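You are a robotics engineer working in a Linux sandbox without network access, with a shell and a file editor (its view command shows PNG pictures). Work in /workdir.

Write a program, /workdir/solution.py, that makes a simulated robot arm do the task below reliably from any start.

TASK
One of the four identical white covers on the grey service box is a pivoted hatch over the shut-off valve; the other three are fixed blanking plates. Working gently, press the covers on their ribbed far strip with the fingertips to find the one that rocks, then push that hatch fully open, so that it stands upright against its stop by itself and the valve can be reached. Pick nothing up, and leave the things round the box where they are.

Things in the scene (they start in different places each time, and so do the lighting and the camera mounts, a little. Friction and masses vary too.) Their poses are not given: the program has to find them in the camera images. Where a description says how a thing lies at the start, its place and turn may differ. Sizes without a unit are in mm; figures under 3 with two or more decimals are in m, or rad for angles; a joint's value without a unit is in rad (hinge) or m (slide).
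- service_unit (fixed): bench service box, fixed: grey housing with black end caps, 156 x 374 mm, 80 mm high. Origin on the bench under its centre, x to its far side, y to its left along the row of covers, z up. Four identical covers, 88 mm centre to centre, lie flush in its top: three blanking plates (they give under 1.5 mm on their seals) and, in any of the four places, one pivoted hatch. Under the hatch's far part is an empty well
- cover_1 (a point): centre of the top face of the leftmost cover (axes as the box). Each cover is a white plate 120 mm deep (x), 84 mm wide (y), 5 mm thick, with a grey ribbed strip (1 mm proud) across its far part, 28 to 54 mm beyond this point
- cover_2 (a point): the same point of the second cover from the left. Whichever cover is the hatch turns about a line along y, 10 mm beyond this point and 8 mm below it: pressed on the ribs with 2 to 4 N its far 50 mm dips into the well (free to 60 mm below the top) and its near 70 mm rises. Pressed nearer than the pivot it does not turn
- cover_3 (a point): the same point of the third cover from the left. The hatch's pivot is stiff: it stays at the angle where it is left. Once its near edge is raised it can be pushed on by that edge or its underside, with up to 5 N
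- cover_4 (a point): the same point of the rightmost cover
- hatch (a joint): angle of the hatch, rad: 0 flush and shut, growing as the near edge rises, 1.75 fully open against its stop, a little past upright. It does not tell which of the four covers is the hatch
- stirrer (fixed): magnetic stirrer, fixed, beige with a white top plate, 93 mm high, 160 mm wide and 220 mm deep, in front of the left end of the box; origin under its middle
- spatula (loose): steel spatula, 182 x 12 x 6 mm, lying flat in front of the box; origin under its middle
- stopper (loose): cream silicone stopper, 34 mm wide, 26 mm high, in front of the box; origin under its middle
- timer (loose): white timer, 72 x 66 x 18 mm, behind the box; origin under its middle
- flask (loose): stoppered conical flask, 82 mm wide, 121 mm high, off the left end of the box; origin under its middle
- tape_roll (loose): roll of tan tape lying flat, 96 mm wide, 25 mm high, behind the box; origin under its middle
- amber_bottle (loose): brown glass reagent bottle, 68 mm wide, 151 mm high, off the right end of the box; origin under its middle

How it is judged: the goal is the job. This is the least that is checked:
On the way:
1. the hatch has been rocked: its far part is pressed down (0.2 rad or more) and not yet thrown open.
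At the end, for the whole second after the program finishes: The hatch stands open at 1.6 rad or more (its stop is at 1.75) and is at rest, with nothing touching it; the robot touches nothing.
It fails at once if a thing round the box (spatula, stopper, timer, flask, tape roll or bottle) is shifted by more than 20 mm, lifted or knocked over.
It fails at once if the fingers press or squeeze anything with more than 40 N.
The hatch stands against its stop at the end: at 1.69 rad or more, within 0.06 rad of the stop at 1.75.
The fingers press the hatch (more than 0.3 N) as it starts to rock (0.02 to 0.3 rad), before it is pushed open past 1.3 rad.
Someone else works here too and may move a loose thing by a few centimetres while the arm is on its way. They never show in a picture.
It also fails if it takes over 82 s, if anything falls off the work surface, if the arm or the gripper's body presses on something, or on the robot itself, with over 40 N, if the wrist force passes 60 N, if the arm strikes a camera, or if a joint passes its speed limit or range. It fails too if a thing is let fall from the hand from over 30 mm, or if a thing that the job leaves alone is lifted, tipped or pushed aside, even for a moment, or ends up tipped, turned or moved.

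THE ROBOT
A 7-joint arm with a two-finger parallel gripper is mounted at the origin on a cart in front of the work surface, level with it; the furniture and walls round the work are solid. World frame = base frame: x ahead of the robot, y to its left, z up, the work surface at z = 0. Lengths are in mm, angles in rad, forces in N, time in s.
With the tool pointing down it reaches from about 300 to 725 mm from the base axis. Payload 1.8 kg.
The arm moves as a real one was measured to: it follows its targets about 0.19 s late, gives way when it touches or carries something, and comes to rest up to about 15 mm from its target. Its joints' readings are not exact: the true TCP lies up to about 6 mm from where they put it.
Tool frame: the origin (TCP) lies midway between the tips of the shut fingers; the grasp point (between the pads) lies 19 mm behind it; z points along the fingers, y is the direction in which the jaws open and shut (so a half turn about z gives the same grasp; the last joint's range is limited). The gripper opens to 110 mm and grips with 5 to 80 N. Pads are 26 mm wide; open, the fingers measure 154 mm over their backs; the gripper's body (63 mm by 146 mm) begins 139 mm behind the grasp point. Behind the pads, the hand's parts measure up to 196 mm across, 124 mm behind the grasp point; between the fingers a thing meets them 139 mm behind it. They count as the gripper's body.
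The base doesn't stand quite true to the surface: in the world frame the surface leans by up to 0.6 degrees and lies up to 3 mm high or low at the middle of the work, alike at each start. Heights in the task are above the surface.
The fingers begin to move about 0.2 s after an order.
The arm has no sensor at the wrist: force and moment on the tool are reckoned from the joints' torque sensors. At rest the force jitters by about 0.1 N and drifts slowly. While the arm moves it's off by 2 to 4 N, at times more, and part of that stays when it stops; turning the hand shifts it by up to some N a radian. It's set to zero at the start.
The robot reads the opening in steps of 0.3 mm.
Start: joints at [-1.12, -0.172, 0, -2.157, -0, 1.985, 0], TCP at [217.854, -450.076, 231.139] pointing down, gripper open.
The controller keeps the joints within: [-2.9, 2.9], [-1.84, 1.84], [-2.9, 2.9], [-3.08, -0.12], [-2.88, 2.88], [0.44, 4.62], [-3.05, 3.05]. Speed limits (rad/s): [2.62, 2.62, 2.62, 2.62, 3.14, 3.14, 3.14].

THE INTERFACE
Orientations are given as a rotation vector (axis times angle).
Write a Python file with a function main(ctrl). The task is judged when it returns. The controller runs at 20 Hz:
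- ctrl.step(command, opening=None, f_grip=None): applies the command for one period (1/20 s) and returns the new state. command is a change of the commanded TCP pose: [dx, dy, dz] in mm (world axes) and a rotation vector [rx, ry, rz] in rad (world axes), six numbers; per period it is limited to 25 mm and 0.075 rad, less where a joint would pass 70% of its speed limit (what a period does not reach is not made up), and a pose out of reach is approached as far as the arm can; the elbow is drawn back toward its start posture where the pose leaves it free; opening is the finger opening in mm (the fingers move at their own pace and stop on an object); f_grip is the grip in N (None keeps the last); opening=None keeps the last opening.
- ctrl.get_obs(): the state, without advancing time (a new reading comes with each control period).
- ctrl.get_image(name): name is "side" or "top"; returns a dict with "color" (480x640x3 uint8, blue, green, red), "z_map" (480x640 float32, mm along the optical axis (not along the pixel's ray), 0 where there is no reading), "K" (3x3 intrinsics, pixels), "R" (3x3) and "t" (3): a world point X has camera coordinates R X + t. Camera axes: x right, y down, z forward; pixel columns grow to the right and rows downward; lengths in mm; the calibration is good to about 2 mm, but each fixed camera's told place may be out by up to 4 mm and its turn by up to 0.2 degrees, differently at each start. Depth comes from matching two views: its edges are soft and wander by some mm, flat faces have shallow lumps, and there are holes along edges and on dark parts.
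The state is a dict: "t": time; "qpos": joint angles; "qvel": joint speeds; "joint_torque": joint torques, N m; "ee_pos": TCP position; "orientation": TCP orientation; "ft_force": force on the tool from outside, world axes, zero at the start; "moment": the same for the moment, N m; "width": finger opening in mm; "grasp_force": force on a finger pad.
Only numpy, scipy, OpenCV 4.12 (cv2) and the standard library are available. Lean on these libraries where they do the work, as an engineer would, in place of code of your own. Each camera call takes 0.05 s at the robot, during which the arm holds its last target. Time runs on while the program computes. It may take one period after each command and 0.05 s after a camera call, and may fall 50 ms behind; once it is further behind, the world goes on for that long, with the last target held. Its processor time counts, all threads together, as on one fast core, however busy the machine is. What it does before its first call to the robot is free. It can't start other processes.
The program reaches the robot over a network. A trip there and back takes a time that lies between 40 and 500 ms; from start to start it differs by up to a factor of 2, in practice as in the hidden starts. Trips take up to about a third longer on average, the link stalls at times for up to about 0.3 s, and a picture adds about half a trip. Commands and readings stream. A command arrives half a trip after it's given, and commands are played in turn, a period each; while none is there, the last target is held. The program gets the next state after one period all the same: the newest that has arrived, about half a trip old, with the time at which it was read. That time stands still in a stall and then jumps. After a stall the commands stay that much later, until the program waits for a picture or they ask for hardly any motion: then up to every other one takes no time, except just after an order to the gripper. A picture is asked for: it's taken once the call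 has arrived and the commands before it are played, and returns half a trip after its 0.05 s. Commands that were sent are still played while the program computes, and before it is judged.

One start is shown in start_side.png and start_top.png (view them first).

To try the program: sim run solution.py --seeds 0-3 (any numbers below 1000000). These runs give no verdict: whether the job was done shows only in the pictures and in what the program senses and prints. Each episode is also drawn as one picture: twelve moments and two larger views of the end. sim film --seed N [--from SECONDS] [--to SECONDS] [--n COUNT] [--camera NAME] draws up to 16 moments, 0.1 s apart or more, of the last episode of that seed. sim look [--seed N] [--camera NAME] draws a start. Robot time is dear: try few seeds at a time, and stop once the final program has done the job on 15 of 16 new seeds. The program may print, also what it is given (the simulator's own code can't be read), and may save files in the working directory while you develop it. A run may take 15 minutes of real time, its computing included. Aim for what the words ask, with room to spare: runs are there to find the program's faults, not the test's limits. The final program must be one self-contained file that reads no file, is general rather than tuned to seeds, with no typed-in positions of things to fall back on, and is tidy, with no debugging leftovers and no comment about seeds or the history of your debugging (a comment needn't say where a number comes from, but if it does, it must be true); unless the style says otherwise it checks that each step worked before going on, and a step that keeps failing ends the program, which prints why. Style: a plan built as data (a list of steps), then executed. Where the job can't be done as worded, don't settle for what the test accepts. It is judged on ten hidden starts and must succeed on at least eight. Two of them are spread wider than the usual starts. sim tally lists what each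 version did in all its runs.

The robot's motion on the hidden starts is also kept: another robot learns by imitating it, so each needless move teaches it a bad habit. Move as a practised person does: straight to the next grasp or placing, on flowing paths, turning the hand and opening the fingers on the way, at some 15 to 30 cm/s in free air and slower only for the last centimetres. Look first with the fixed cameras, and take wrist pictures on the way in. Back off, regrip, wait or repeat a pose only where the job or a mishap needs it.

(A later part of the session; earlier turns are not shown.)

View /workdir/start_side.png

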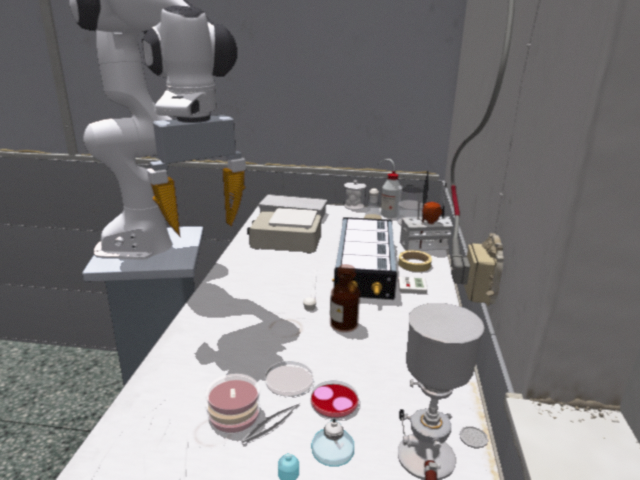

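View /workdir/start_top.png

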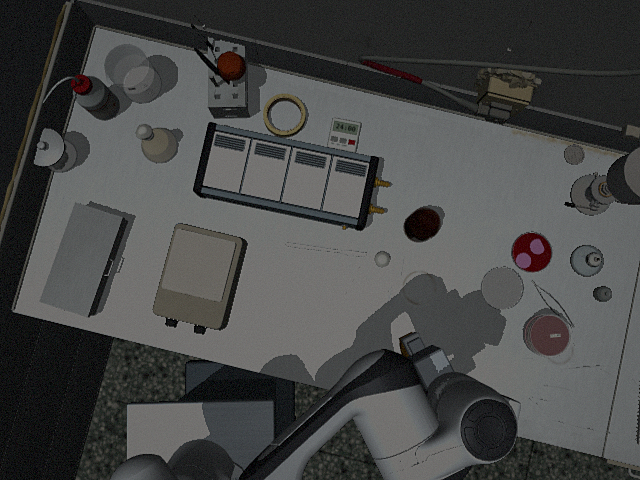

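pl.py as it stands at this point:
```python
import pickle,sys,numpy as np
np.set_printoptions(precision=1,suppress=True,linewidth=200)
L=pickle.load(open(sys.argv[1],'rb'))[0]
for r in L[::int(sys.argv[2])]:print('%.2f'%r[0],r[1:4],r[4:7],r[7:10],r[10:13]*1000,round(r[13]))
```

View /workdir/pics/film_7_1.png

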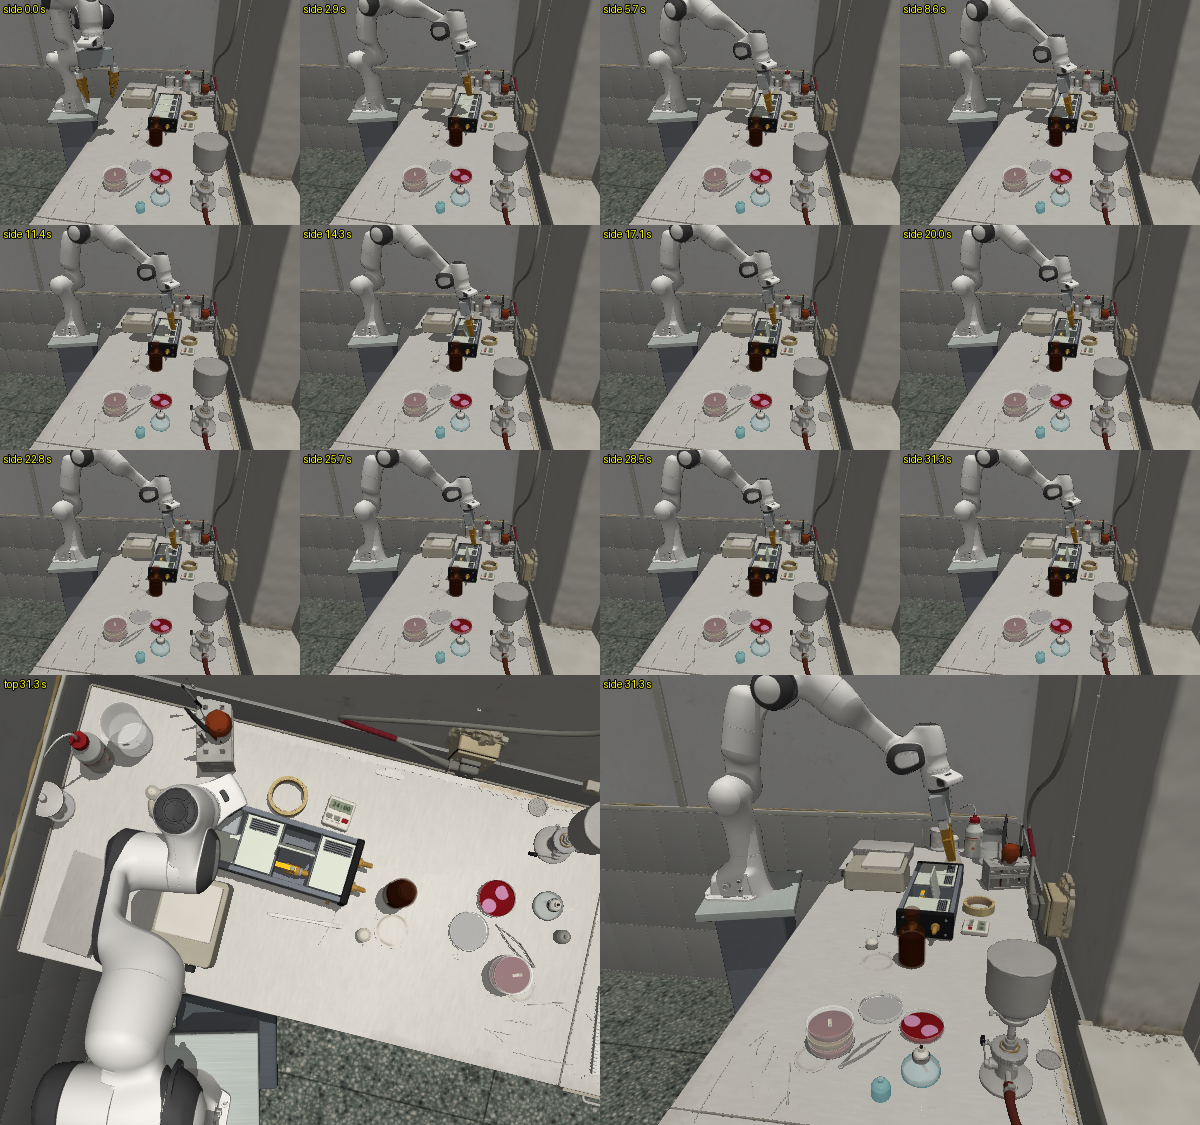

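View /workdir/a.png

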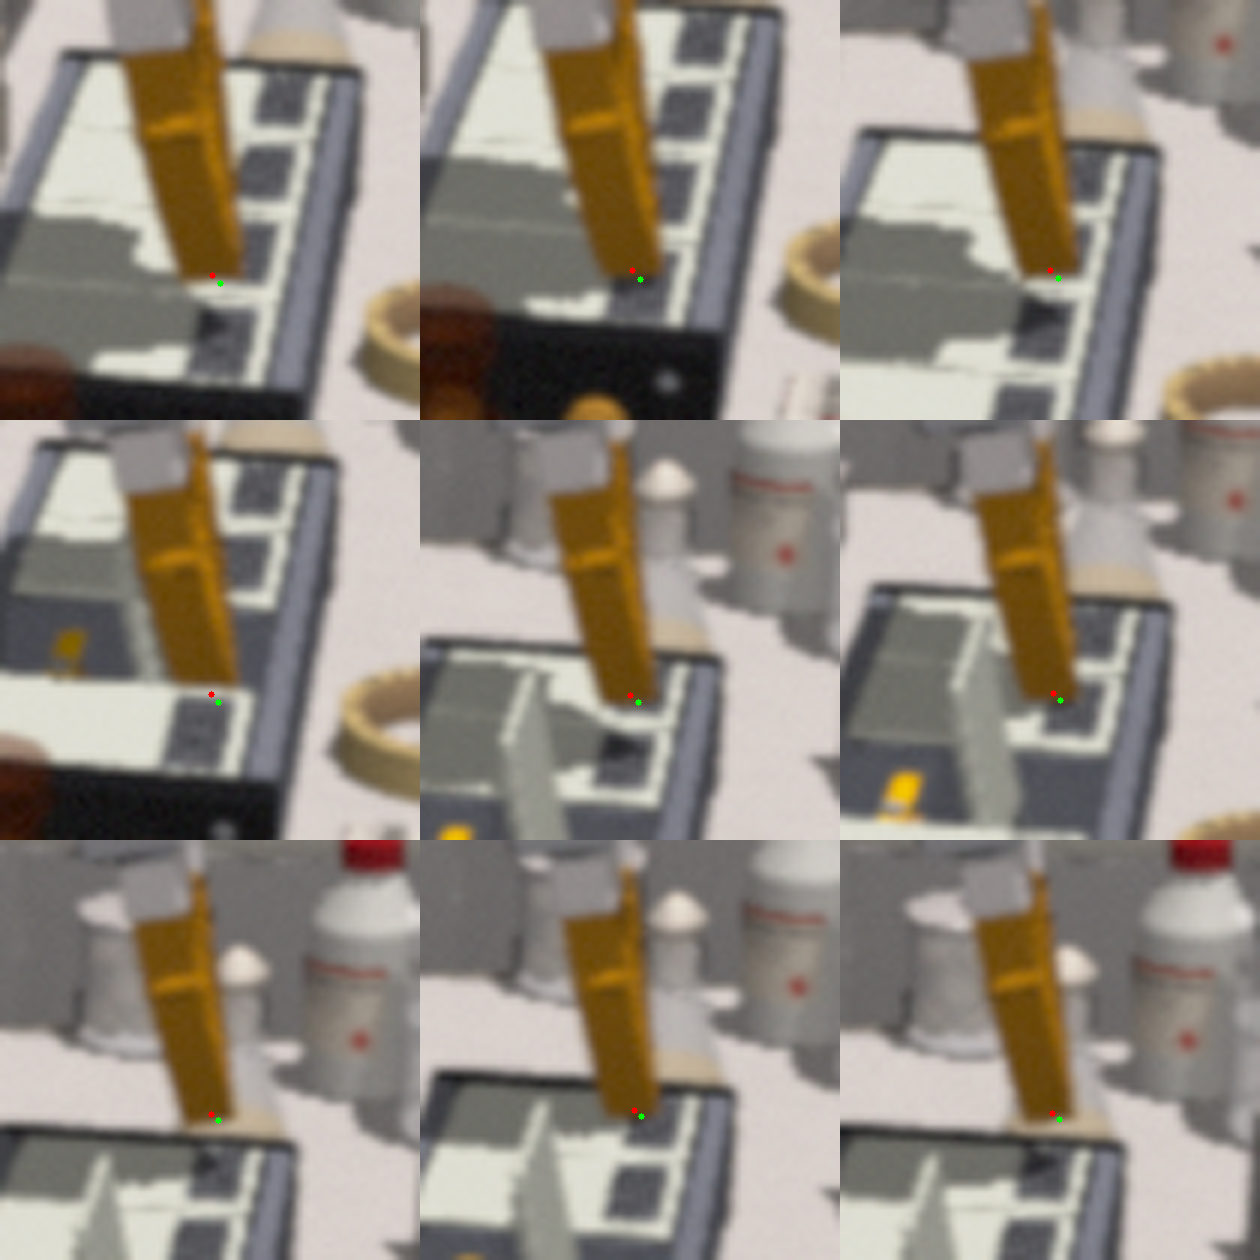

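```bash
cd /workdir; cat > solution.py <<'E'
"""Find the pivoted hatch among the four covers of the service box and push it open.

The fixed cameras locate the box. The shut fingertips then press one cover after
another on its ribs until one rocks, swing over that cover's raised edge and push it
against its stop. Lengths are in mm. Plans are written in the box frame: origin in the
middle of the box's top, x to its far side, y to its left, z up.
"""
from collections import deque
from dataclasses import dataclass

import cv2
import numpy as np
from scipy.interpolate import BSpline
from scipy.spatial.transform import Rotation

cv2.setNumThreads(1)

# The box
BOX_HEIGHT = 80.0
COVER_PITCH = 88.0
COVER_YS = COVER_PITCH * np.array([1.5, 0.5, -0.5, -1.5])    # covers 1 to 4
RIBS_X = 41.0

# Vision
PATTERN_HALF = (72, 184)            # half size of the matched part of the box's top
SEARCH_CENTRE = np.array([500.0, 0.0, BOX_HEIGHT])          # middle of the arm's reach
SEARCH_HALF = (560, 720)
MIN_MATCH = 0.6
MAX_CAMERA_GAP = 18.0

# Motion
PERIOD = 0.05
ACCELERATION = 600.0
TRAVEL_SPEED = 280.0
LOCAL_SPEED = 180.0
SWEEP_SPEED = 90.0
TOUCH_SPEED = 40.0
HAND_TILT = 0.2                     # fingertips lean away from the robot
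GRIP = 15.0

# Touch
STIFFNESS = 0.6                     # N per mm by which the target leads the fingertips
PRESS_FORCES = (6.0, 10.0)          # first and second pass along the row
PUSH_FORCE = 6.0
TOUCH_TIMEOUT = 6.0
ROCK_DEPTH = 21.0                   # tips the hatch by about 0.7 rad
MIN_ROCK_DEPTH = 14.0
HEIGHT_DOUBT = 4.0                  # allowance on the covers' height until one is felt
OVER_HATCH = 80.0                   # clears the hatch at any angle
PUSH_HEIGHT = 42.0
STOP_X = 18.0                       # fingertips against the fully open hatch
STOP_TOLERANCE = 14.0
OPEN_ATTEMPTS = 3


class StepFailed(Exception):
    """A step did not have its intended effect."""


# ---------------------------------------------------------------- finding the box

@dataclass
class Box:
    origin: np.ndarray
    yaw: float

    @property
    def axes(self):
        return Rotation.from_euler("z", self.yaw)

    def to_world(self, point):
        return self.origin + self.axes.apply(point)

    def from_world(self, point):
        return self.axes.inv().apply(point - self.origin)


def cover_pattern():
    """Brightness of the box's top at 1 mm a pixel, rows along x, columns along y."""
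    half_x, half_y = PATTERN_HALF
    x, y = np.mgrid[-half_x:half_x + 1, -half_y:half_y + 1]
    across = np.abs(y % COVER_PITCH - COVER_PITCH / 2)
    in_row = np.abs(y) < 2 * COVER_PITCH
    pattern = np.full(x.shape, 0.45, np.float32)                        # housing
    pattern[(np.abs(x) <= 62) | ~in_row] = 0.1                          # gaps, end caps
    pattern[(np.abs(x) <= 60) & (across <= 42) & in_row] = 1.0          # covers
    pattern[(x >= 28) & (x <= 54) & (across <= 34) & in_row] = 0.4      # ribs
    return cv2.GaussianBlur(pattern, (0, 0), 1.5)


def plan_view(image, box, half, pitch):
    """The picture in grey, rectified onto the plane of the box's top."""
    along_x, along_y = box.axes.apply([[pitch, 0, 0], [0, pitch, 0]]) @ image["R"].T
    corner = image["R"] @ box.to_world([-half[0], -half[1], 0]) + image["t"]
    homography = image["K"] @ np.column_stack([along_y, along_x, corner])
    grey = cv2.cvtColor(image["color"], cv2.COLOR_BGR2GRAY).astype(np.float32)
    size = (2 * half[1] // pitch, 2 * half[0] // pitch)
    return cv2.warpPerspective(grey, homography, size,
                               flags=cv2.INTER_LINEAR | cv2.WARP_INVERSE_MAP)


def search_box(image, pattern):
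    """Rough pose of the box: the best match of the pattern over place and turn."""
    pitch = 8
    small = cv2.GaussianBlur(pattern, (0, 0), 3)[::pitch, ::pitch]
    matches = []
    for yaw in np.radians(np.arange(-75, 76, 5)):
        frame = Box(SEARCH_CENTRE, yaw)
        view = cv2.pyrDown(plan_view(image, frame, SEARCH_HALF, pitch // 2))
        scores = cv2.matchTemplate(view, small, cv2.TM_CCOEFF_NORMED)
        _, score, _, (column, row) = cv2.minMaxLoc(scores)
        centre = pitch * np.array([row, column]) + PATTERN_HALF - SEARCH_HALF
        matches.append((score, Box(frame.to_world([*centre, 0]), yaw)))
    return max(matches, key=lambda match: match[0])[1]


def align_box(image, pattern, guess):
    """Refine a pose of the box in one picture; None if the pattern does not fit."""
    margin = 24
    half = (PATTERN_HALF[0] + margin, PATTERN_HALF[1] + margin)
    warp = np.float32([[1, 0, margin], [0, 1, margin]])
    criteria = (cv2.TERM_CRITERIA_COUNT | cv2.TERM_CRITERIA_EPS, 25, 2e-4)
    try:
        score, warp = cv2.findTransformECC(pattern, plan_view(image, guess, half, 1), warp,
                                           cv2.MOTION_EUCLIDEAN, criteria, None, 5)
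    except cv2.error:
        return None
    if score < MIN_MATCH:
        return None
    y, x = warp @ [PATTERN_HALF[1], PATTERN_HALF[0], 1] - half[::-1]
    return Box(guess.to_world([x, y, 0]), guess.yaw - np.arctan2(warp[1, 0], warp[0, 0]))


def locate_box(ctrl, pattern):
    """Pose from the top camera, averaged across the row with the side camera's."""
    for _ in range(3):
        top = ctrl.get_image("top")
        box = align_box(top, pattern, search_box(top, pattern))
        if box is not None:
            break
    else:
        raise StepFailed("the row of covers is not to be seen in the top picture")
    from_side = align_box(ctrl.get_image("side"), pattern, box)
    if from_side is not None:
        gap = box.from_world(from_side.origin)[0]
        if abs(gap) < MAX_CAMERA_GAP:
            box = Box(box.to_world([gap / 2, 0, 0]), box.yaw)
    return box


# ---------------------------------------------------------------- moving the hand

def timed_path(corners, speed, end_speed):
    """One point a period on a smooth curve that rounds off the given corners."""
    degree = min(3, len(corners) - 1)
    knots = np.r_[[0] * degree, np.linspace(0, 1, len(corners) - degree + 1), [1] * degree]
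    curve = BSpline(knots, np.array(corners, float), degree)
    u = np.linspace(0, 1, 200)
    tangent = curve(u, 1)
    bend = (np.linalg.norm(np.cross(tangent, curve(u, 2)), axis=1)
            / np.maximum(np.linalg.norm(tangent, axis=1), 1e-6) ** 3)
    length = np.r_[0, np.cumsum(np.linalg.norm(np.diff(curve(u), axis=0), axis=1))]
    limit = np.minimum(speed, np.sqrt(ACCELERATION / np.maximum(bend, 1e-6)))
    limit[0], limit[-1] = 0.0, end_speed
    apart = np.abs(length[:, None] - length)
    speeds = np.sqrt(np.min(limit ** 2 + 2 * ACCELERATION * apart, axis=1))
    times = np.r_[0, np.cumsum(2 * np.diff(length) / (speeds[1:] + speeds[:-1]))]
    ticks = np.linspace(0, times[-1], int(np.ceil(times[-1] / PERIOD)) + 1)[1:]
    return curve(np.interp(ticks, times, u))


class Hand:
    """The shut fingertips, commanded and sensed in the box frame."""

    def __init__(self, ctrl, box):
        self.ctrl, self.box = ctrl, box
        self.state = ctrl.get_obs()
        self.target = self.tip
        self.attitude = Rotation.from_rotvec(self.state["orientation"])
        self.top = 0.0                      # height of the covers as the arm reads it
        self.top_doubt = HEIGHT_DOUBT
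        # With the jaws across the row, the tips' thin edge lies along the ribs.
        leaning = box.axes * Rotation.from_euler("y", -HAND_TILT)
        options = [leaning * Rotation.from_euler("xz", [np.pi, turn])
                   for turn in (-np.pi / 2, np.pi / 2)]
        self.work_attitude = min(options, key=lambda r: (r * self.attitude.inv()).magnitude())

    @property
    def tip(self):
        return self.box.from_world(self.state["ee_pos"])

    @property
    def force(self):
        return self.box.axes.inv().apply(self.state["ft_force"])

    def step(self, target, turn=np.zeros(3)):
        shift = self.box.axes.apply(target - self.target)
        self.state = self.ctrl.step(np.r_[shift, turn], opening=0.0, f_grip=GRIP)
        self.target = target
        self.attitude = Rotation.from_rotvec(turn) * self.attitude

    def follow(self, corners, speed, end_speed):
        """Run along a curve, turning to the working attitude on the way."""
        path = timed_path([self.target, *corners], speed, end_speed)
        turn = (self.work_attitude * self.attitude.inv()).as_rotvec()
        phase = np.minimum(np.linspace(0, 1.25, len(path) + 1), 1)
        for point, share in zip(path, np.diff(1 - np.cos(np.pi * phase)) / 2):
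            self.step(point, share * turn)

    def feel(self, direction, clear, goal, force):
        """Advance until the tips reach `goal` (True) or are held by `force` (False).

        `clear` and `goal` are coordinates along `direction`; the way is free up to
        `clear`. Beyond it the target leads the tips by a bounded distance, so the arm's
        compliance limits the force however late the readings come.
        """
        direction = np.array(direction, float)
        lead = force / STIFFNESS + 3.0
        recent = deque()
        for _ in range(int(TOUCH_TIMEOUT / PERIOD)):
            now, at = self.state["t"], self.tip @ direction
            if at >= goal:
                return True
            recent.append((now, at))
            while len(recent) > 1 and now - recent[1][0] >= 0.24:
                recent.popleft()
            still = now - recent[0][0] >= 0.24 and abs(at - recent[0][1]) < 0.8
            if still and -self.force @ direction >= force:
                return False
            room = min(max(at, clear) + lead, goal + lead * 0.7) - self.target @ direction
            if still and room < 0.5:        # joint friction is taking up the lead
                lead += 0.3
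            self.step(self.target + direction * np.clip(room, 0, TOUCH_SPEED * PERIOD))
        raise StepFailed("the fingertips neither advanced nor met anything firm")


# ---------------------------------------------------------------- steps

@dataclass
class Move:
    """Follow a curve; the corners' heights count from the covers."""
    corners: list
    speed: float
    end_speed: float = TOUCH_SPEED

    def run(self, hand):
        hand.follow(np.add(self.corners, [0, 0, hand.top]), self.speed, self.end_speed)


@dataclass
class Press:
    """Press a cover's ribs; the result is the cover's index if it rocks."""
    cover: int
    force: float

    def run(self, hand):
        hand.feel([0, 0, -1], -hand.top - hand.top_doubt, ROCK_DEPTH - hand.top, self.force)
        x, y, z = hand.tip
        if abs(y - COVER_YS[self.cover]) > 35 or z - hand.top > 15:
            raise StepFailed(f"the fingertips did not land on cover {self.cover + 1}")
        rocked = hand.top - z >= MIN_ROCK_DEPTH
        print(f"cover {self.cover + 1} {'rocks' if rocked else 'is firm'}")
        if rocked:
            return self.cover
        hand.top, hand.top_doubt = z, 0.0
        return None


@dataclass
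class PushToStop:
    """Push the hatch on; the result is True if it is held where its stop should be."""

    def run(self, hand):
        passed = hand.feel([1, 0, 0], STOP_X - STOP_TOLERANCE / 2, STOP_X + STOP_TOLERANCE,
                           PUSH_FORCE)
        if passed or hand.tip[0] < STOP_X - STOP_TOLERANCE:
            print("the hatch was not felt against its stop")
            return None
        return True


def execute(plan, hand):
    """Run a plan's steps in turn until one gives a result."""
    for step in plan:
        result = step.run(hand)
        if result is not None:
            return result
    return None


# ---------------------------------------------------------------- plans

def search_plan(start):
    """Press the covers from the nearer end on, then back along the row more firmly."""
    order = [3, 2, 1, 0] if start[1] < 0 else [0, 1, 2, 3]
    y = COVER_YS[order[0]]
    # The hand stays above the bottle and the flask until it is over the box.
    plan = [Move([(-40, y, 135), (RIBS_X, y, 95), (RIBS_X, y, 12)], TRAVEL_SPEED),
            Press(order[0], PRESS_FORCES[0])]
    visits = ([(cover, PRESS_FORCES[0]) for cover in order[1:]]
              + [(cover, PRESS_FORCES[1]) for cover in order[::-1]])
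    for cover, force in visits:
        last_y, y = y, COVER_YS[cover]
        hop = [(RIBS_X, last_y, 14), (RIBS_X, last_y, 30), (RIBS_X, y, 34), (RIBS_X, y, 8)]
        plan += [Move(hop, LOCAL_SPEED), Press(cover, force)]
    return plan


def opening_plan(cover):
    """Swing out of the well, over the raised edge and under it, then follow its arc."""
    y = COVER_YS[cover]
    swing = [(RIBS_X, y, 20), (25, y, OVER_HATCH), (-50, y, OVER_HATCH), (-80, y, 40),
             (-74, y, 14), (-58, y, 15)]
    sweep = [(-42, y, 18), (-24, y, PUSH_HEIGHT), (-4, y, PUSH_HEIGHT)]
    return [Move(swing + sweep, LOCAL_SPEED), PushToStop()]


def rocking_again_plan(cover):
    """Return over the hatch to its ribs for another attempt."""
    y = COVER_YS[cover]
    back = [(-25, y, PUSH_HEIGHT), (-25, y, OVER_HATCH + 15),
            (RIBS_X + 5, y, OVER_HATCH + 15), (RIBS_X, y, 12)]
    return [Move(back, LOCAL_SPEED), Press(cover, PRESS_FORCES[1])]


def leaving_plan(cover):
    """Draw back from the open hatch and up."""
    y = COVER_YS[cover]
    return [Move([(-10, y, PUSH_HEIGHT), (-35, y, PUSH_HEIGHT + 15), (-45, y, OVER_HATCH + 15)],
                 LOCAL_SPEED, end_speed=0.0)]


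def open_hatch(hand, cover):
    for attempt in range(OPEN_ATTEMPTS):
        if attempt:
            execute(rocking_again_plan(cover), hand)
        if execute(opening_plan(cover), hand):
            return
    raise StepFailed("the hatch could not be pushed against its stop")


def main(ctrl):
    pattern = cover_pattern()
    try:
        hand = Hand(ctrl, locate_box(ctrl, pattern))
        cover = execute(search_plan(hand.tip), hand)
        if cover is None:
            raise StepFailed("none of the four covers rocks")
        open_hatch(hand, cover)
        execute(leaving_plan(cover), hand)
        print(f"the hatch, cover {cover + 1}, stands against its stop")
    except StepFailed as failure:
        print(f"stopped: {failure}")
E
cat > wrap.txt <<'E'

import pickle
_main=main; LOG=[]; H=[]
_step=Hand.step
def _s(self,target,turn=np.zeros(3)):
    _step(self,target,turn); H[:]=[self]
    LOG.append(np.r_[self.state['t'],target,self.tip,self.force,0,0,0,self.state['width'],self.state['grasp_force']])
Hand.step=_s
_feel=Hand.feel
def _f(self,d,*a):
    n=len(LOG);r=_feel(self,d,*a);L=np.array(LOG[n:]);print('  feel',r,'t %.1f-%.1f'%(L[0,0],L[-1,0]),'tip',self.tip.round(1),'tgt',self.target.round(1),'F',self.force.round(1));return r
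Hand.feel=_f
class P:
    def __init__(s,c):s.c=c;s.ims=[]
    def __getattr__(s,n):return getattr(s.c,n)
    def get_image(s,n):s.ims.append(s.c.get_image(n));return s.ims[-1]
def main(ctrl):
    p=P(ctrl);_main(p);h=H[0];print('end',h.state['t'],h.box.origin.round(),np.degrees(h.box.yaw).round())
    for i in range(6):h.step(h.target)
    p.get_image('side');p.get_image('top')
    h.follow([h.target+[0,0,50],(-200,150,170)],300,0)
    for i in range(6):h.step(h.target)
    p.get_image('side');p.get_image('top')
    k=int(abs(p.ims[0]['t'][0]*1000));print(k)
    pickle.dump((np.array(LOG),p.ims,h.box.origin,h.box.yaw),open('/workdir/data/r_%d.pkl'%k,'wb'))
E
cat solution.py wrap.txt > dbg.py; sim run dbg.py --seeds 1; python3 pl.py data/r_252012.pkl 2
```

```text
seed 1: ran (15.37 s, 0.08 s of it while the program computed)
  peaks (forces smoothed over 0.04 s; joint_speed as a share of its limit): {'wrist_N': 10.71, 'joint_speed': 0.35}
  printed:
      feel False t 2.6-3.5 tip [  33.8 -128.     0.3] tgt [  41.  -132.   -12.6] F [-7.8  0.5  8.1]
    cover 4 is firm
      feel True t 4.6-6.9 tip [ 42.4 -43.2 -21.1] tgt [ 41.  -44.  -29.8] F [-3.2  0.3  2.2]
    cover 3 rocks
      feel False t 9.2-10.4 tip [ 22.  -44.9  43.3] tgt [ 35.2 -44.   42.3] F [-7.5 -1.9  1.8]
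    the hatch, cover 3, stands against its stop
    end 11.3167 [ 578. -213.   80.] -18.0
    252012
seed 1 drawn, picture: /workdir/pics/film_8_1.png
1 run
0.62 [-268.7 -334.2  151.9] [-270.1 -335.4  152.1] [-0.   0.   0.1] [0. 0. 0.] 110
0.72 [-265.  -330.9  151.7] [-270.1 -335.4  152. ] [-0.1  0.   0. ] [0. 0. 0.] 110
0.82 [-256.2 -323.3  151. ] [-269.9 -335.3  152. ] [-0.4  0.3 -0.1] [0. 0. 0.] 110
0.92 [-242.9 -311.7  149.9] [-269.  -334.3  152. ] [-1.1  0.6  0.7] [0. 0. 0.] 96
1.02 [-224.9 -296.4  148.2] [-265.6 -331.1  152. ] [-1.4 -0.7  0.9] [0. 0. 0.] 58
1.12 [-203.7 -278.9  146. ] [-257.  -322.7  152.1] [-0.3  0.1 -0.7] [0. 0. 0.] 17
1.22 [-182.2 -261.5  143.5] [-242.1 -309.9  152.3] [-1.  -0.2  1.8] [0. 0. 0.] 2
1.32 [-160.4 -244.5  140.6] [-222.1 -293.4  152. ] [-1.2 -0.1  1.9] [0. 0. 0.] 1
1.42 [-138.4 -228.   137.1] [-199.8 -274.9  150.5] [-0.8  0.1  0. ] [0. 0. 0.] 1
1.52 [-116.1 -211.9  133. ] [-177.4 -256.4  147.8] [-0.5 -0.4  0.6] [0. 0. 0.] 1
1.62 [ -93.5 -196.5  128.2] [-155.4 -239.   144.5] [-1.3  1.1  0.3] [0. 0. 0.] 1
1.72 [ -70.7 -181.8  122.2] [-134.2 -222.8  140.2] [-2.1 -1.   0.4] [0. 0. 0.] 1
1.82 [ -47.8 -168.1  114.7] [-113.7 -207.   134.9] [-3.8 -1.6  0.3] [0. 0. 0.] 1
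1.92 [ -24.9 -155.7  105.2] [ -93.5 -191.1  128.6] [-2.4 -1.8  1.3] [0. 0. 0.] 1
2.02 [  -2.6 -145.2   92.5] [ -72.4 -174.6  122.3] [-3.8 -0.3 -0.2] [0. 0. 0.] 1
2.12 [  16.3 -137.8   76.7] [ -50.8 -158.7  115.4] [-2.7 -1.8  0.2] [0. 0. 0.] 1
2.22 [  29.4 -133.9   59.2] [ -30.3 -146.3  106.8] [-2.8 -0.9  1.1] [0. 0. 0.] 1
2.32 [  37.4 -132.4   40. ] [ -10.8 -136.9   95.2] [-4.7 -0.6  0.7] [0. 0. 0.] 1
2.42 [  40.3 -132.    24.6] [   6.2 -129.7   79.8] [-3.6  0.1  1.5] [0. 0. 0.] 1
2.52 [  41.  -132.    14.7] [  19.4 -125.3   61.1] [-3.6 -0.4  0.5] [0. 0. 0.] 1
2.62 [  41. -132.   10.] [  27.4 -124.2   40.9] [-2.2  0.  -0.9] [0. 0. 0.] 1
2.72 [  41. -132.    6.] [  31.  -125.    23.2] [-3.7 -0.  -1.8] [0. 0. 0.] 1
2.82 [  41. -132.    2.] [  31.9 -126.2   11.2] [-3.9 -0.5 -1.8] [0. 0. 0.] 1
2.92 [  41. -132.   -2.] [  32.4 -127.1    5.5] [-4.6 -1.5 -0.9] [0. 0. 0.] 1
3.02 [  41. -132.   -6.] [  32.8 -127.6    3.4] [-4.6 -1.2  0.5] [0. 0. 0.] 1
3.12 [  41. -132.  -10.] [  33.4 -127.9    2.3] [-4.5 -0.7  0.7] [0. 0. 0.] 1
3.22 [  41.  -132.   -11.5] [  33.7 -128.     0.8] [-6.1 -0.   5. ] [0. 0. 0.] 1
3.32 [  41.  -132.   -12.4] [  33.8 -128.     0.6] [-7.   0.1  6.2] [0. 0. 0.] 1
3.42 [  41.  -132.   -12.5] [  33.8 -128.     0.4] [-7.7  0.6  7.3] [0. 0. 0.] 1
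3.52 [  41.  -132.   -11.9] [  33.8 -128.     0.2] [-8.1  1.   8.7] [0. 0. 0.] 1
3.62 [  41.  -132.    -6.2] [  33.8 -128.     0.1] [-8.5  1.5 10. ] [0. 0. 0.] 1
3.72 [  41.  -131.6    5.3] [  33.9 -128.1    0.2] [-9.   1.7  9.3] [0. 0. 0.] 1
3.82 [  41.  -128.6   16.9] [  34.1 -128.1    0.6] [-8.1  2.   5.4] [0. 0. 0.] 1
3.92 [  41.  -121.3   23.5] [  35.5 -128.8    2.2] [-4.7  0.2  0.1] [0. 0. 0.] 1
4.02 [  41.  -107.3   27.9] [  39.1 -129.9    6.2] [-5.  -0.7 -0.4] [0. 0. 0.] 1
4.12 [ 41.  -89.9  30.2] [  43.4 -128.7   12.4] [-3.2 -1.3 -1.1] [0. 0. 0.] 1
4.22 [ 41.  -72.3  29.9] [  46.4 -121.3   19. ] [-4.4 -3.1 -1.4] [0. 0. 0.] 1
4.32 [ 41.  -56.5  26.1] [  49.5 -106.7   24.9] [-4.2 -1.6  0.4] [0. 0. 0.] 1
4.42 [ 41.  -47.5  19.2] [ 52.7 -87.4  28.7] [-3.8 -2.6 -0.4] [0. 0. 0.] 1
4.52 [ 41.  -44.2  11. ] [ 53.  -66.6  28.6] [-3.1 -1.   0.1] [0. 0. 0.] 1
4.62 [ 41.  -44.    6.3] [ 50.3 -48.8  24.4] [-3.7 -1.   0.9] [0. 0. 0.] 1
4.72 [ 41.  -44.    2.3] [ 45.3 -38.1  18.2] [-3.9  0.9 -0.4] [0. 0. 0.] 1
4.82 [ 41.  -44.   -1.7] [ 41.4 -35.2  12.7] [-3.1  0.5  0.7] [0. 0. 0.] 1
4.92 [ 41.  -44.   -5.7] [ 39.2 -37.1   8.4] [-3.7 -1.4  0.8] [0. 0. 0.] 1
5.02 [ 41.  -44.   -9.7] [ 38.3 -40.    4.7] [-2.8 -1.6  1.2] [0. 0. 0.] 1
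5.12 [ 41.  -44.  -12.7] [ 38.5 -41.5   1.4] [-3.9  0.3  3.9] [0. 0. 0.] 1
5.22 [ 41.  -44.  -12.7] [ 39.  -41.3  -0.3] [-4.3  0.4  4.7] [0. 0. 0.] 1
5.32 [ 41.  -44.  -14.1] [ 39.3 -41.3  -1.9] [-4.4  0.5  4.7] [0. 0. 0.] 1
5.42 [ 41.  -44.  -15.7] [ 39.5 -41.3  -3.3] [-4.2 -0.2  4.7] [0. 0. 0.] 1
5.52 [ 41.  -44.  -16.8] [ 39.6 -41.3  -4.4] [-4.3 -0.2  4.7] [0. 0. 0.] 1
5.62 [ 41.  -44.  -17.9] [ 39.9 -41.4  -5.4] [-4.9 -0.5  4.5] [0. 0. 0.] 1
5.72 [ 41. -44. -19.] [ 40.2 -41.4  -6.6] [-4.9 -0.8  4.2] [0. 0. 0.] 1
5.82 [ 41.  -44.  -20.2] [ 40.5 -41.5  -7.7] [-4.4 -1.1  4.2] [0. 0. 0.] 1
5.92 [ 41.  -44.  -21.3] [ 40.8 -41.7  -8.9] [-4.9 -0.8  4.2] [0. 0. 0.] 1
6.02 [ 41.  -44.  -22.4] [ 41.1 -41.8 -10. ] [-5.2 -1.   3.7] [0. 0. 0.] 1
6.12 [ 41.  -44.  -23.6] [ 41.4 -42.  -11.2] [-4.7 -0.9  3.6] [0. 0. 0.] 1
6.22 [ 41.  -44.  -24.8] [ 41.6 -42.2 -12.4] [-5.3 -1.   3.4] [0. 0. 0.] 1
6.32 [ 41. -44. -26.] [ 41.8 -42.3 -13.6] [-5.9 -0.6  3. ] [0. 0. 0.] 1
6.42 [ 41.  -44.  -27.2] [ 41.9 -42.4 -14.8] [-5.8 -0.9  3. ] [0. 0. 0.] 1
6.52 [ 41.  -44.  -28.4] [ 42.1 -42.6 -16. ] [-4.5 -0.9  2.8] [0. 0. 0.] 1
6.62 [ 41.  -44.  -29.7] [ 42.2 -42.8 -17.3] [-3.9 -0.2  2.5] [0. 0. 0.] 1
6.72 [ 41.  -44.  -29.8] [ 42.3 -42.9 -18.6] [-4.  -0.2  2.8] [0. 0. 0.] 1
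6.82 [ 41.  -44.  -29.8] [ 42.4 -43.1 -19.9] [-3.5  0.2  2.7] [0. 0. 0.] 1
6.92 [ 41.  -44.  -29.8] [ 42.4 -43.2 -21.1] [-3.2  0.3  2.2] [0. 0. 0.] 1
7.02 [ 41.  -44.  -25.9] [ 42.3 -43.3 -21.7] [-2.3  0.4  2.7] [0. 0. 0.] 1
7.12 [ 40.8 -44.  -18. ] [ 42.3 -43.4 -21.9] [-2.6  0.2  2.4] [0. 0. 0.] 1
7.22 [ 40.1 -44.   -3.4] [ 42.3 -43.4 -22. ] [-2.6  0.2  2.5] [0. 0. 0.] 1
7.32 [ 38.3 -44.   14.2] [ 42.5 -43.4 -21.5] [-3.5 -0.2  0.6] [0. 0. 0.] 1
7.42 [ 34.8 -44.   31.6] [ 43.9 -44.3 -17.9] [-4.2 -1.2 -0.7] [0. 0. 0.] 1
7.52 [ 28.8 -44.   48.3] [ 45.  -45.3  -8. ] [-4.7 -0.9  0. ] [0. 0. 0.] 1
7.62 [ 19.1 -44.   62.8] [ 44.  -46.3   7.8] [-3.6 -0.5 -1.6] [0. 0. 0.] 1
7.72 [  6.  -44.   72.4] [ 41.4 -47.2  27.2] [-3.1 -0.7  0.9] [0. 0. 0.] 1
7.82 [-10.6 -44.   77.4] [ 37.3 -47.9  47.1] [-3.2 -1.4  1.2] [0. 0. 0.] 1
7.92 [-28.4 -44.   77.3] [ 30.9 -48.5  63.9] [-3.  -2.2  0.9] [0. 0. 0.] 1
8.02 [-45.4 -44.   72.4] [ 20.  -48.9  74.4] [-1.4 -1.   1.5] [0. 0. 0.] 1
8.12 [-60.3 -44.   62.8] [  4.  -48.9  78. ] [-3.3 -1.   2.1] [0. 0. 0.] 1
8.22 [-71.1 -44.   49. ] [-16.6 -48.4  75.6] [-3.5 -0.1 -0.6] [0. 0. 0.] 1
8.32 [-76.  -44.   34.5] [-37.3 -47.9  69.1] [-3.  -1.9  1. ] [0. 0. 0.] 1
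8.42 [-74.8 -44.   22.9] [-53.6 -47.6  59. ] [-4.7 -0.2  0.4] [0. 0. 0.] 1
8.52 [-69.5 -44.   16.6] [-65.7 -47.2  45.4] [-5.  -0.8  0.8] [0. 0. 0.] 1
8.62 [-60.2 -44.   15.4] [-73.5 -46.7  31.9] [-5.4 -0.5 -0.7] [0. 0. 0.] 1
8.72 [-47.8 -44.   18.4] [-76.5 -46.3  22.4] [-5.3 -1.1 -0.5] [0. 0. 0.] 1
8.82 [-36.2 -44.   27.7] [-74.3 -45.9  17.8] [-5.  -0.8  0.1] [0. 0. 0.] 1
8.92 [-22.9 -44.   37.9] [-67.5 -45.4  17.5] [-6.  -1.2 -0.2] [0. 0. 0.] 1
9.02 [-10.9 -44.   41.8] [-54.1 -45.5  22.7] [-3.5 -2.2 -1.4] [0. 0. 0.] 1
9.12 [ -4.  -44.   42.3] [-39.1 -45.6  31.7] [-4.1 -2.7  0.4] [0. 0. 0.] 1
9.22 [  0.  -44.   42.3] [-27.1 -45.7  40.6] [-5.  -0.8  1.5] [0. 0. 0.] 1
9.32 [  4.  -44.   42.3] [-16.2 -45.7  46.4] [-5.3  0.1  1.2] [0. 0. 0.] 1
9.42 [  8.  -44.   42.3] [ -8.  -45.8  48. ] [-5.1 -1.1  1.1] [0. 0. 0.] 1
9.52 [ 12.  -44.   42.3] [ -2.3 -45.6  47.6] [-4.2 -0.9  1.8] [0. 0. 0.] 1
9.62 [ 16.  -44.   42.3] [  2.  -45.3  46.4] [-4.7 -0.2  1.9] [0. 0. 0.] 1
9.72 [ 20.  -44.   42.3] [  5.9 -45.1  45.4] [-4.7 -0.   2. ] [0. 0. 0.] 1
9.82 [ 24.  -44.   42.3] [  9.8 -45.   44.9] [-5.8 -1.4  1.8] [0. 0. 0.] 1
9.92 [ 24.8 -44.   42.3] [ 13.6 -45.   44.7] [-6.2 -1.6  0.2] [0. 0. 0.] 1
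10.02 [ 28.4 -44.   42.3] [ 17.2 -45.   44.3] [-5.4 -1.9 -0.5] [0. 0. 0.] 1
10.12 [ 31.8 -44.   42.3] [ 20.3 -45.   43.7] [-4.7 -1.6  0.3] [0. 0. 0.] 1
10.22 [ 34.6 -44.   42.3] [ 22.2 -44.9  43.2] [-6.8 -2.   3.3] [0. 0. 0.] 1
10.32 [ 35.2 -44.   42.3] [ 22.  -44.9  43.3] [-6.6 -1.9  1.1] [0. 0. 0.] 1
10.42 [ 35.2 -44.   42.3] [ 22.  -44.9  43.3] [-7.5 -1.9  1.8] [0. 0. 0.] 1
10.52 [ 32.3 -44.   42.3] [ 22.  -45.   43.3] [-7.8 -1.3  2.8] [0. 0. 0.] 1
10.62 [ 23.6 -44.   42.7] [ 22.  -44.9  43.3] [-7.9 -1.1  2.7] [0. 0. 0.] 1
10.72 [  9.2 -44.   44.4] [ 21.9 -45.   43.3] [-7.7 -1.1  2.5] [0. 0. 0.] 1
10.82 [ -7.8 -44.   49.2] [ 21.7 -45.   43.2] [-5.7 -0.6  3.7] [0. 0. 0.] 1
10.92 [-23.1 -44.   58.2] [ 19.6 -45.   42.6] [-1.4 -0.5 -0.2] [0. 0. 0.] 1
11.02 [-34.8 -44.   71.3] [ 11.6 -45.2  41.8] [-1.4  0.1 -0.8] [0. 0. 0.] 1
11.12 [-41.4 -44.   84.3] [ -0.1 -45.8  44.7] [-3.  -0.5 -2.4] [0. 0. 0.] 1
11.22 [-44.2 -44.   92.5] [-10.7 -46.6  53.7] [-3.7 -2.4 -1.1] [0. 0. 0.] 1
11.32 [-45.  -44.   95.3] [-19.7 -47.   67.6] [-3.3 -0.5 -0.1] [0. 0. 0.] 1
11.42 [-45.  -44.   95.3] [-27.2 -46.9  82.3] [-3.3 -1.1  0.7] [0. 0. 0.] 1
11.52 [-45.  -44.   95.3] [-31.8 -46.6  93.6] [-2.9 -1.1  1.2] [0. 0. 0.] 1
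11.62 [-45.  -44.   95.3] [-34.  -46.3  98.7] [-3.8 -0.9  0.2] [0. 0. 0.] 1
12.07 [-45.1 -43.8  98.3] [-38.3 -45.9  95.4] [-2.9 -2.3 -0.5] [0. 0. 0.] 1
12.18 [-47.1 -41.4 106.6] [-38.3 -45.9  95.4] [-2.9 -2.2 -0.6] [0. 0. 0.] 1
12.28 [-53.5 -33.3 117.4] [-38.3 -45.9  95.5] [-2.9 -2.2 -0.7] [0. 0. 0.] 1
12.38 [-64.8 -19.2 127.8] [-38.9 -45.6  97. ] [-3.1 -2.8 -1.2] [0. 0. 0.] 1
12.47 [-80.5   0.4 137.4] [-42.  -42.8 102.4] [-3.2 -1.9  0.1] [0. 0. 0.] 1
12.57 [-98.5  23.  145.3] [-46.8 -34.5 112.6] [-4.  -1.6  0.6] [0. 0. 0.] 1
12.68 [-116.8   45.8  151.6] [-54.7 -18.5 125.2] [-2.9 -1.4  1.7] [0. 0. 0.] 1
12.78 [-135.2   68.9  156.9] [-67.1   3.6 136.9] [-3.4 -2.  -0.1] [0. 0. 0.] 1
12.88 [-153.7   92.   161.3] [-83.6  28.3 146.2] [-3.2 -1.4  0.4] [0. 0. 0.] 1
12.97 [-170.3  112.9  164.8] [-102.4   52.9  153.2] [-2.2 -1.2  1.2] [0. 0. 0.] 1
13.07 [-183.3  129.1  167.2] [-122.3   77.2  158.5] [-3.8 -0.5 -0.3] [0. 0. 0.] 1
13.18 [-192.6  140.7  168.8] [-141.8  100.1  162.8] [-4.5 -1.1  0.6] [0. 0. 0.] 1
13.28 [-198.1  147.6  169.7] [-159.2  119.6  166.2] [-3.   1.1  0.6] [0. 0. 0.] 1
13.38 [-200.  150.  170.] [-173.   134.1  168.7] [-3.2 -0.4  0.7] [0. 0. 0.] 1
13.47 [-200.  150.  170.] [-182.6  143.1  170.4] [-3.8  1.2  1.1] [0. 0. 0.] 1
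13.57 [-200.  150.  170.] [-188.   147.4  171.3] [-3.8 -0.5  0. ] [0. 0. 0.] 1
13.68 [-200.  150.  170.] [-190.1  148.6  171.2] [-3.2 -0.6  0.2] [0. 0. 0.] 1
```

View /workdir/pics/film_8_1.png

```bash
cd /workdir; cat > v4.py <<'E'
import pickle,sys,numpy as np,cv2
from solution import *
rows=[]
for f in sys.argv[1:]:
    L,ims,c,y=pickle.load(open(f,'rb'));B=Box(c,y);pat=cover_pattern()
    bt=align_box(ims[0],pat,B);bs=align_box(ims[1],pat,B);yy=L[np.argmin(L[:,6]),2]
    out=[]
    for im,b in zip(ims[-4:],(bs,bt,bs,bt)):
        pr=lambda X:(lambda u:u[:2]/u[2])(im['K']@(im['R']@b.to_world(X)+im['t']))
        u0=np.round(pr([5,yy,25])).astype(int)-[35,35];k=6
        I=cv2.resize(im['color'][u0[1]:u0[1]+70,u0[0]:u0[0]+70],None,fx=k,fy=k,interpolation=cv2.INTER_CUBIC)
        if b is bt:I=cv2.convertScaleAbs(I,alpha=1.7)
        for th,col in((1.75,(0,200,0)),(1.6,(0,0,255))):
          for w in(3,8):
            for s in(-42,42):cv2.circle(I,tuple(((pr([10-70*np.cos(th)+w*np.sin(th),yy+s,-8+70*np.sin(th)+w*np.cos(th)])-u0+.5)*k).astype(int)),2,col,-1)
        out.append(I)
    rows.append(np.hstack(out))
cv2.imwrite('a.png',np.vstack(rows))
E
python3 v4.py data/r_252012.pkl; sim film --seed 1 --from 6.5 --to 11 --n 16 --camera side
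```

View /workdir/a.png

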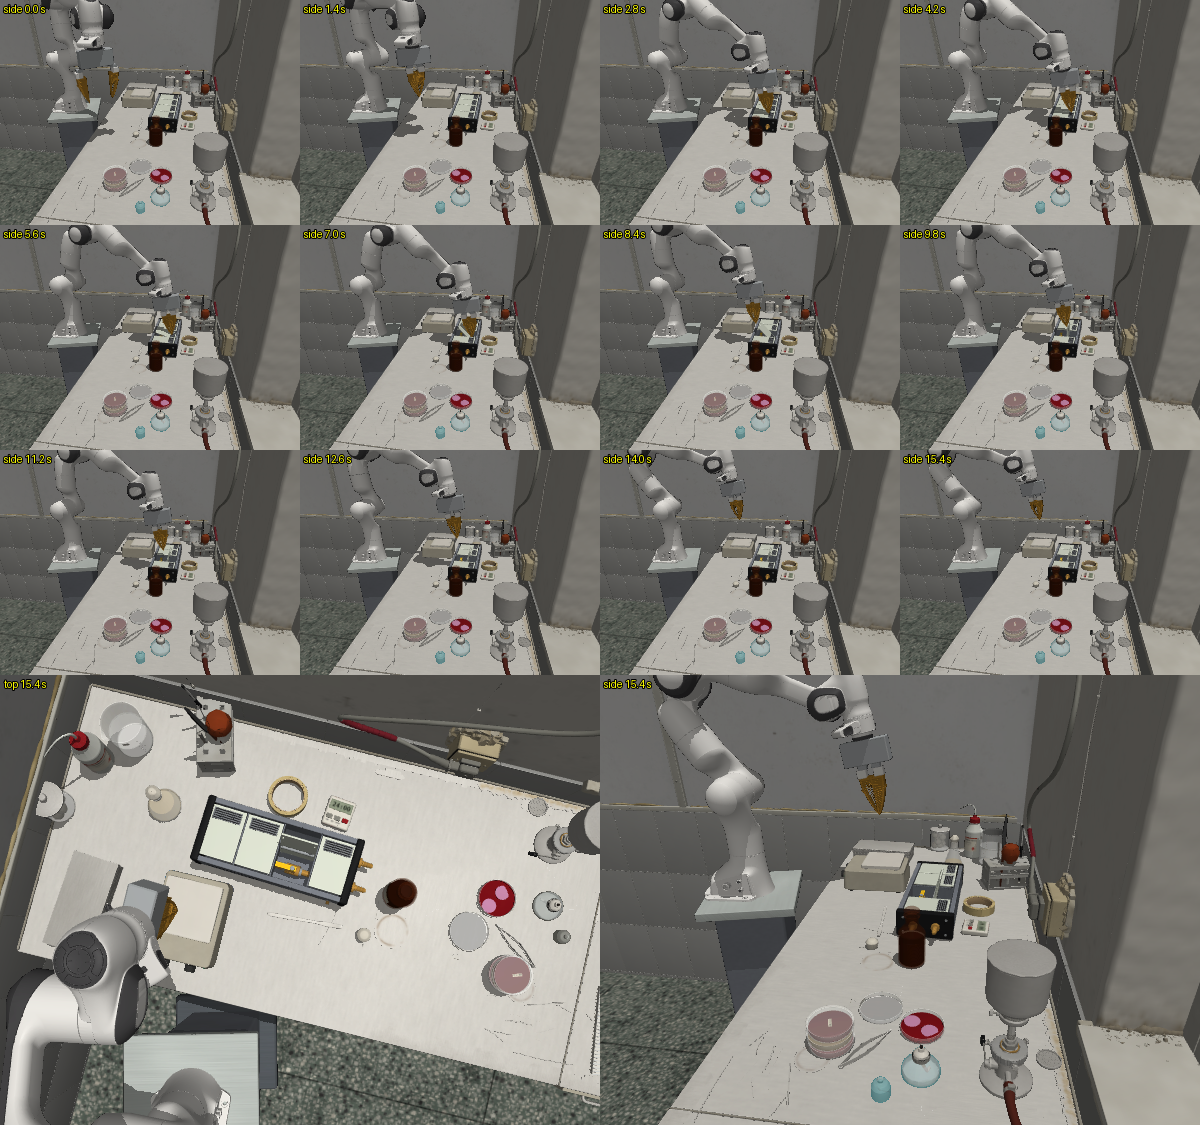

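```text
picture: /workdir/pics/part_0_1.png
```

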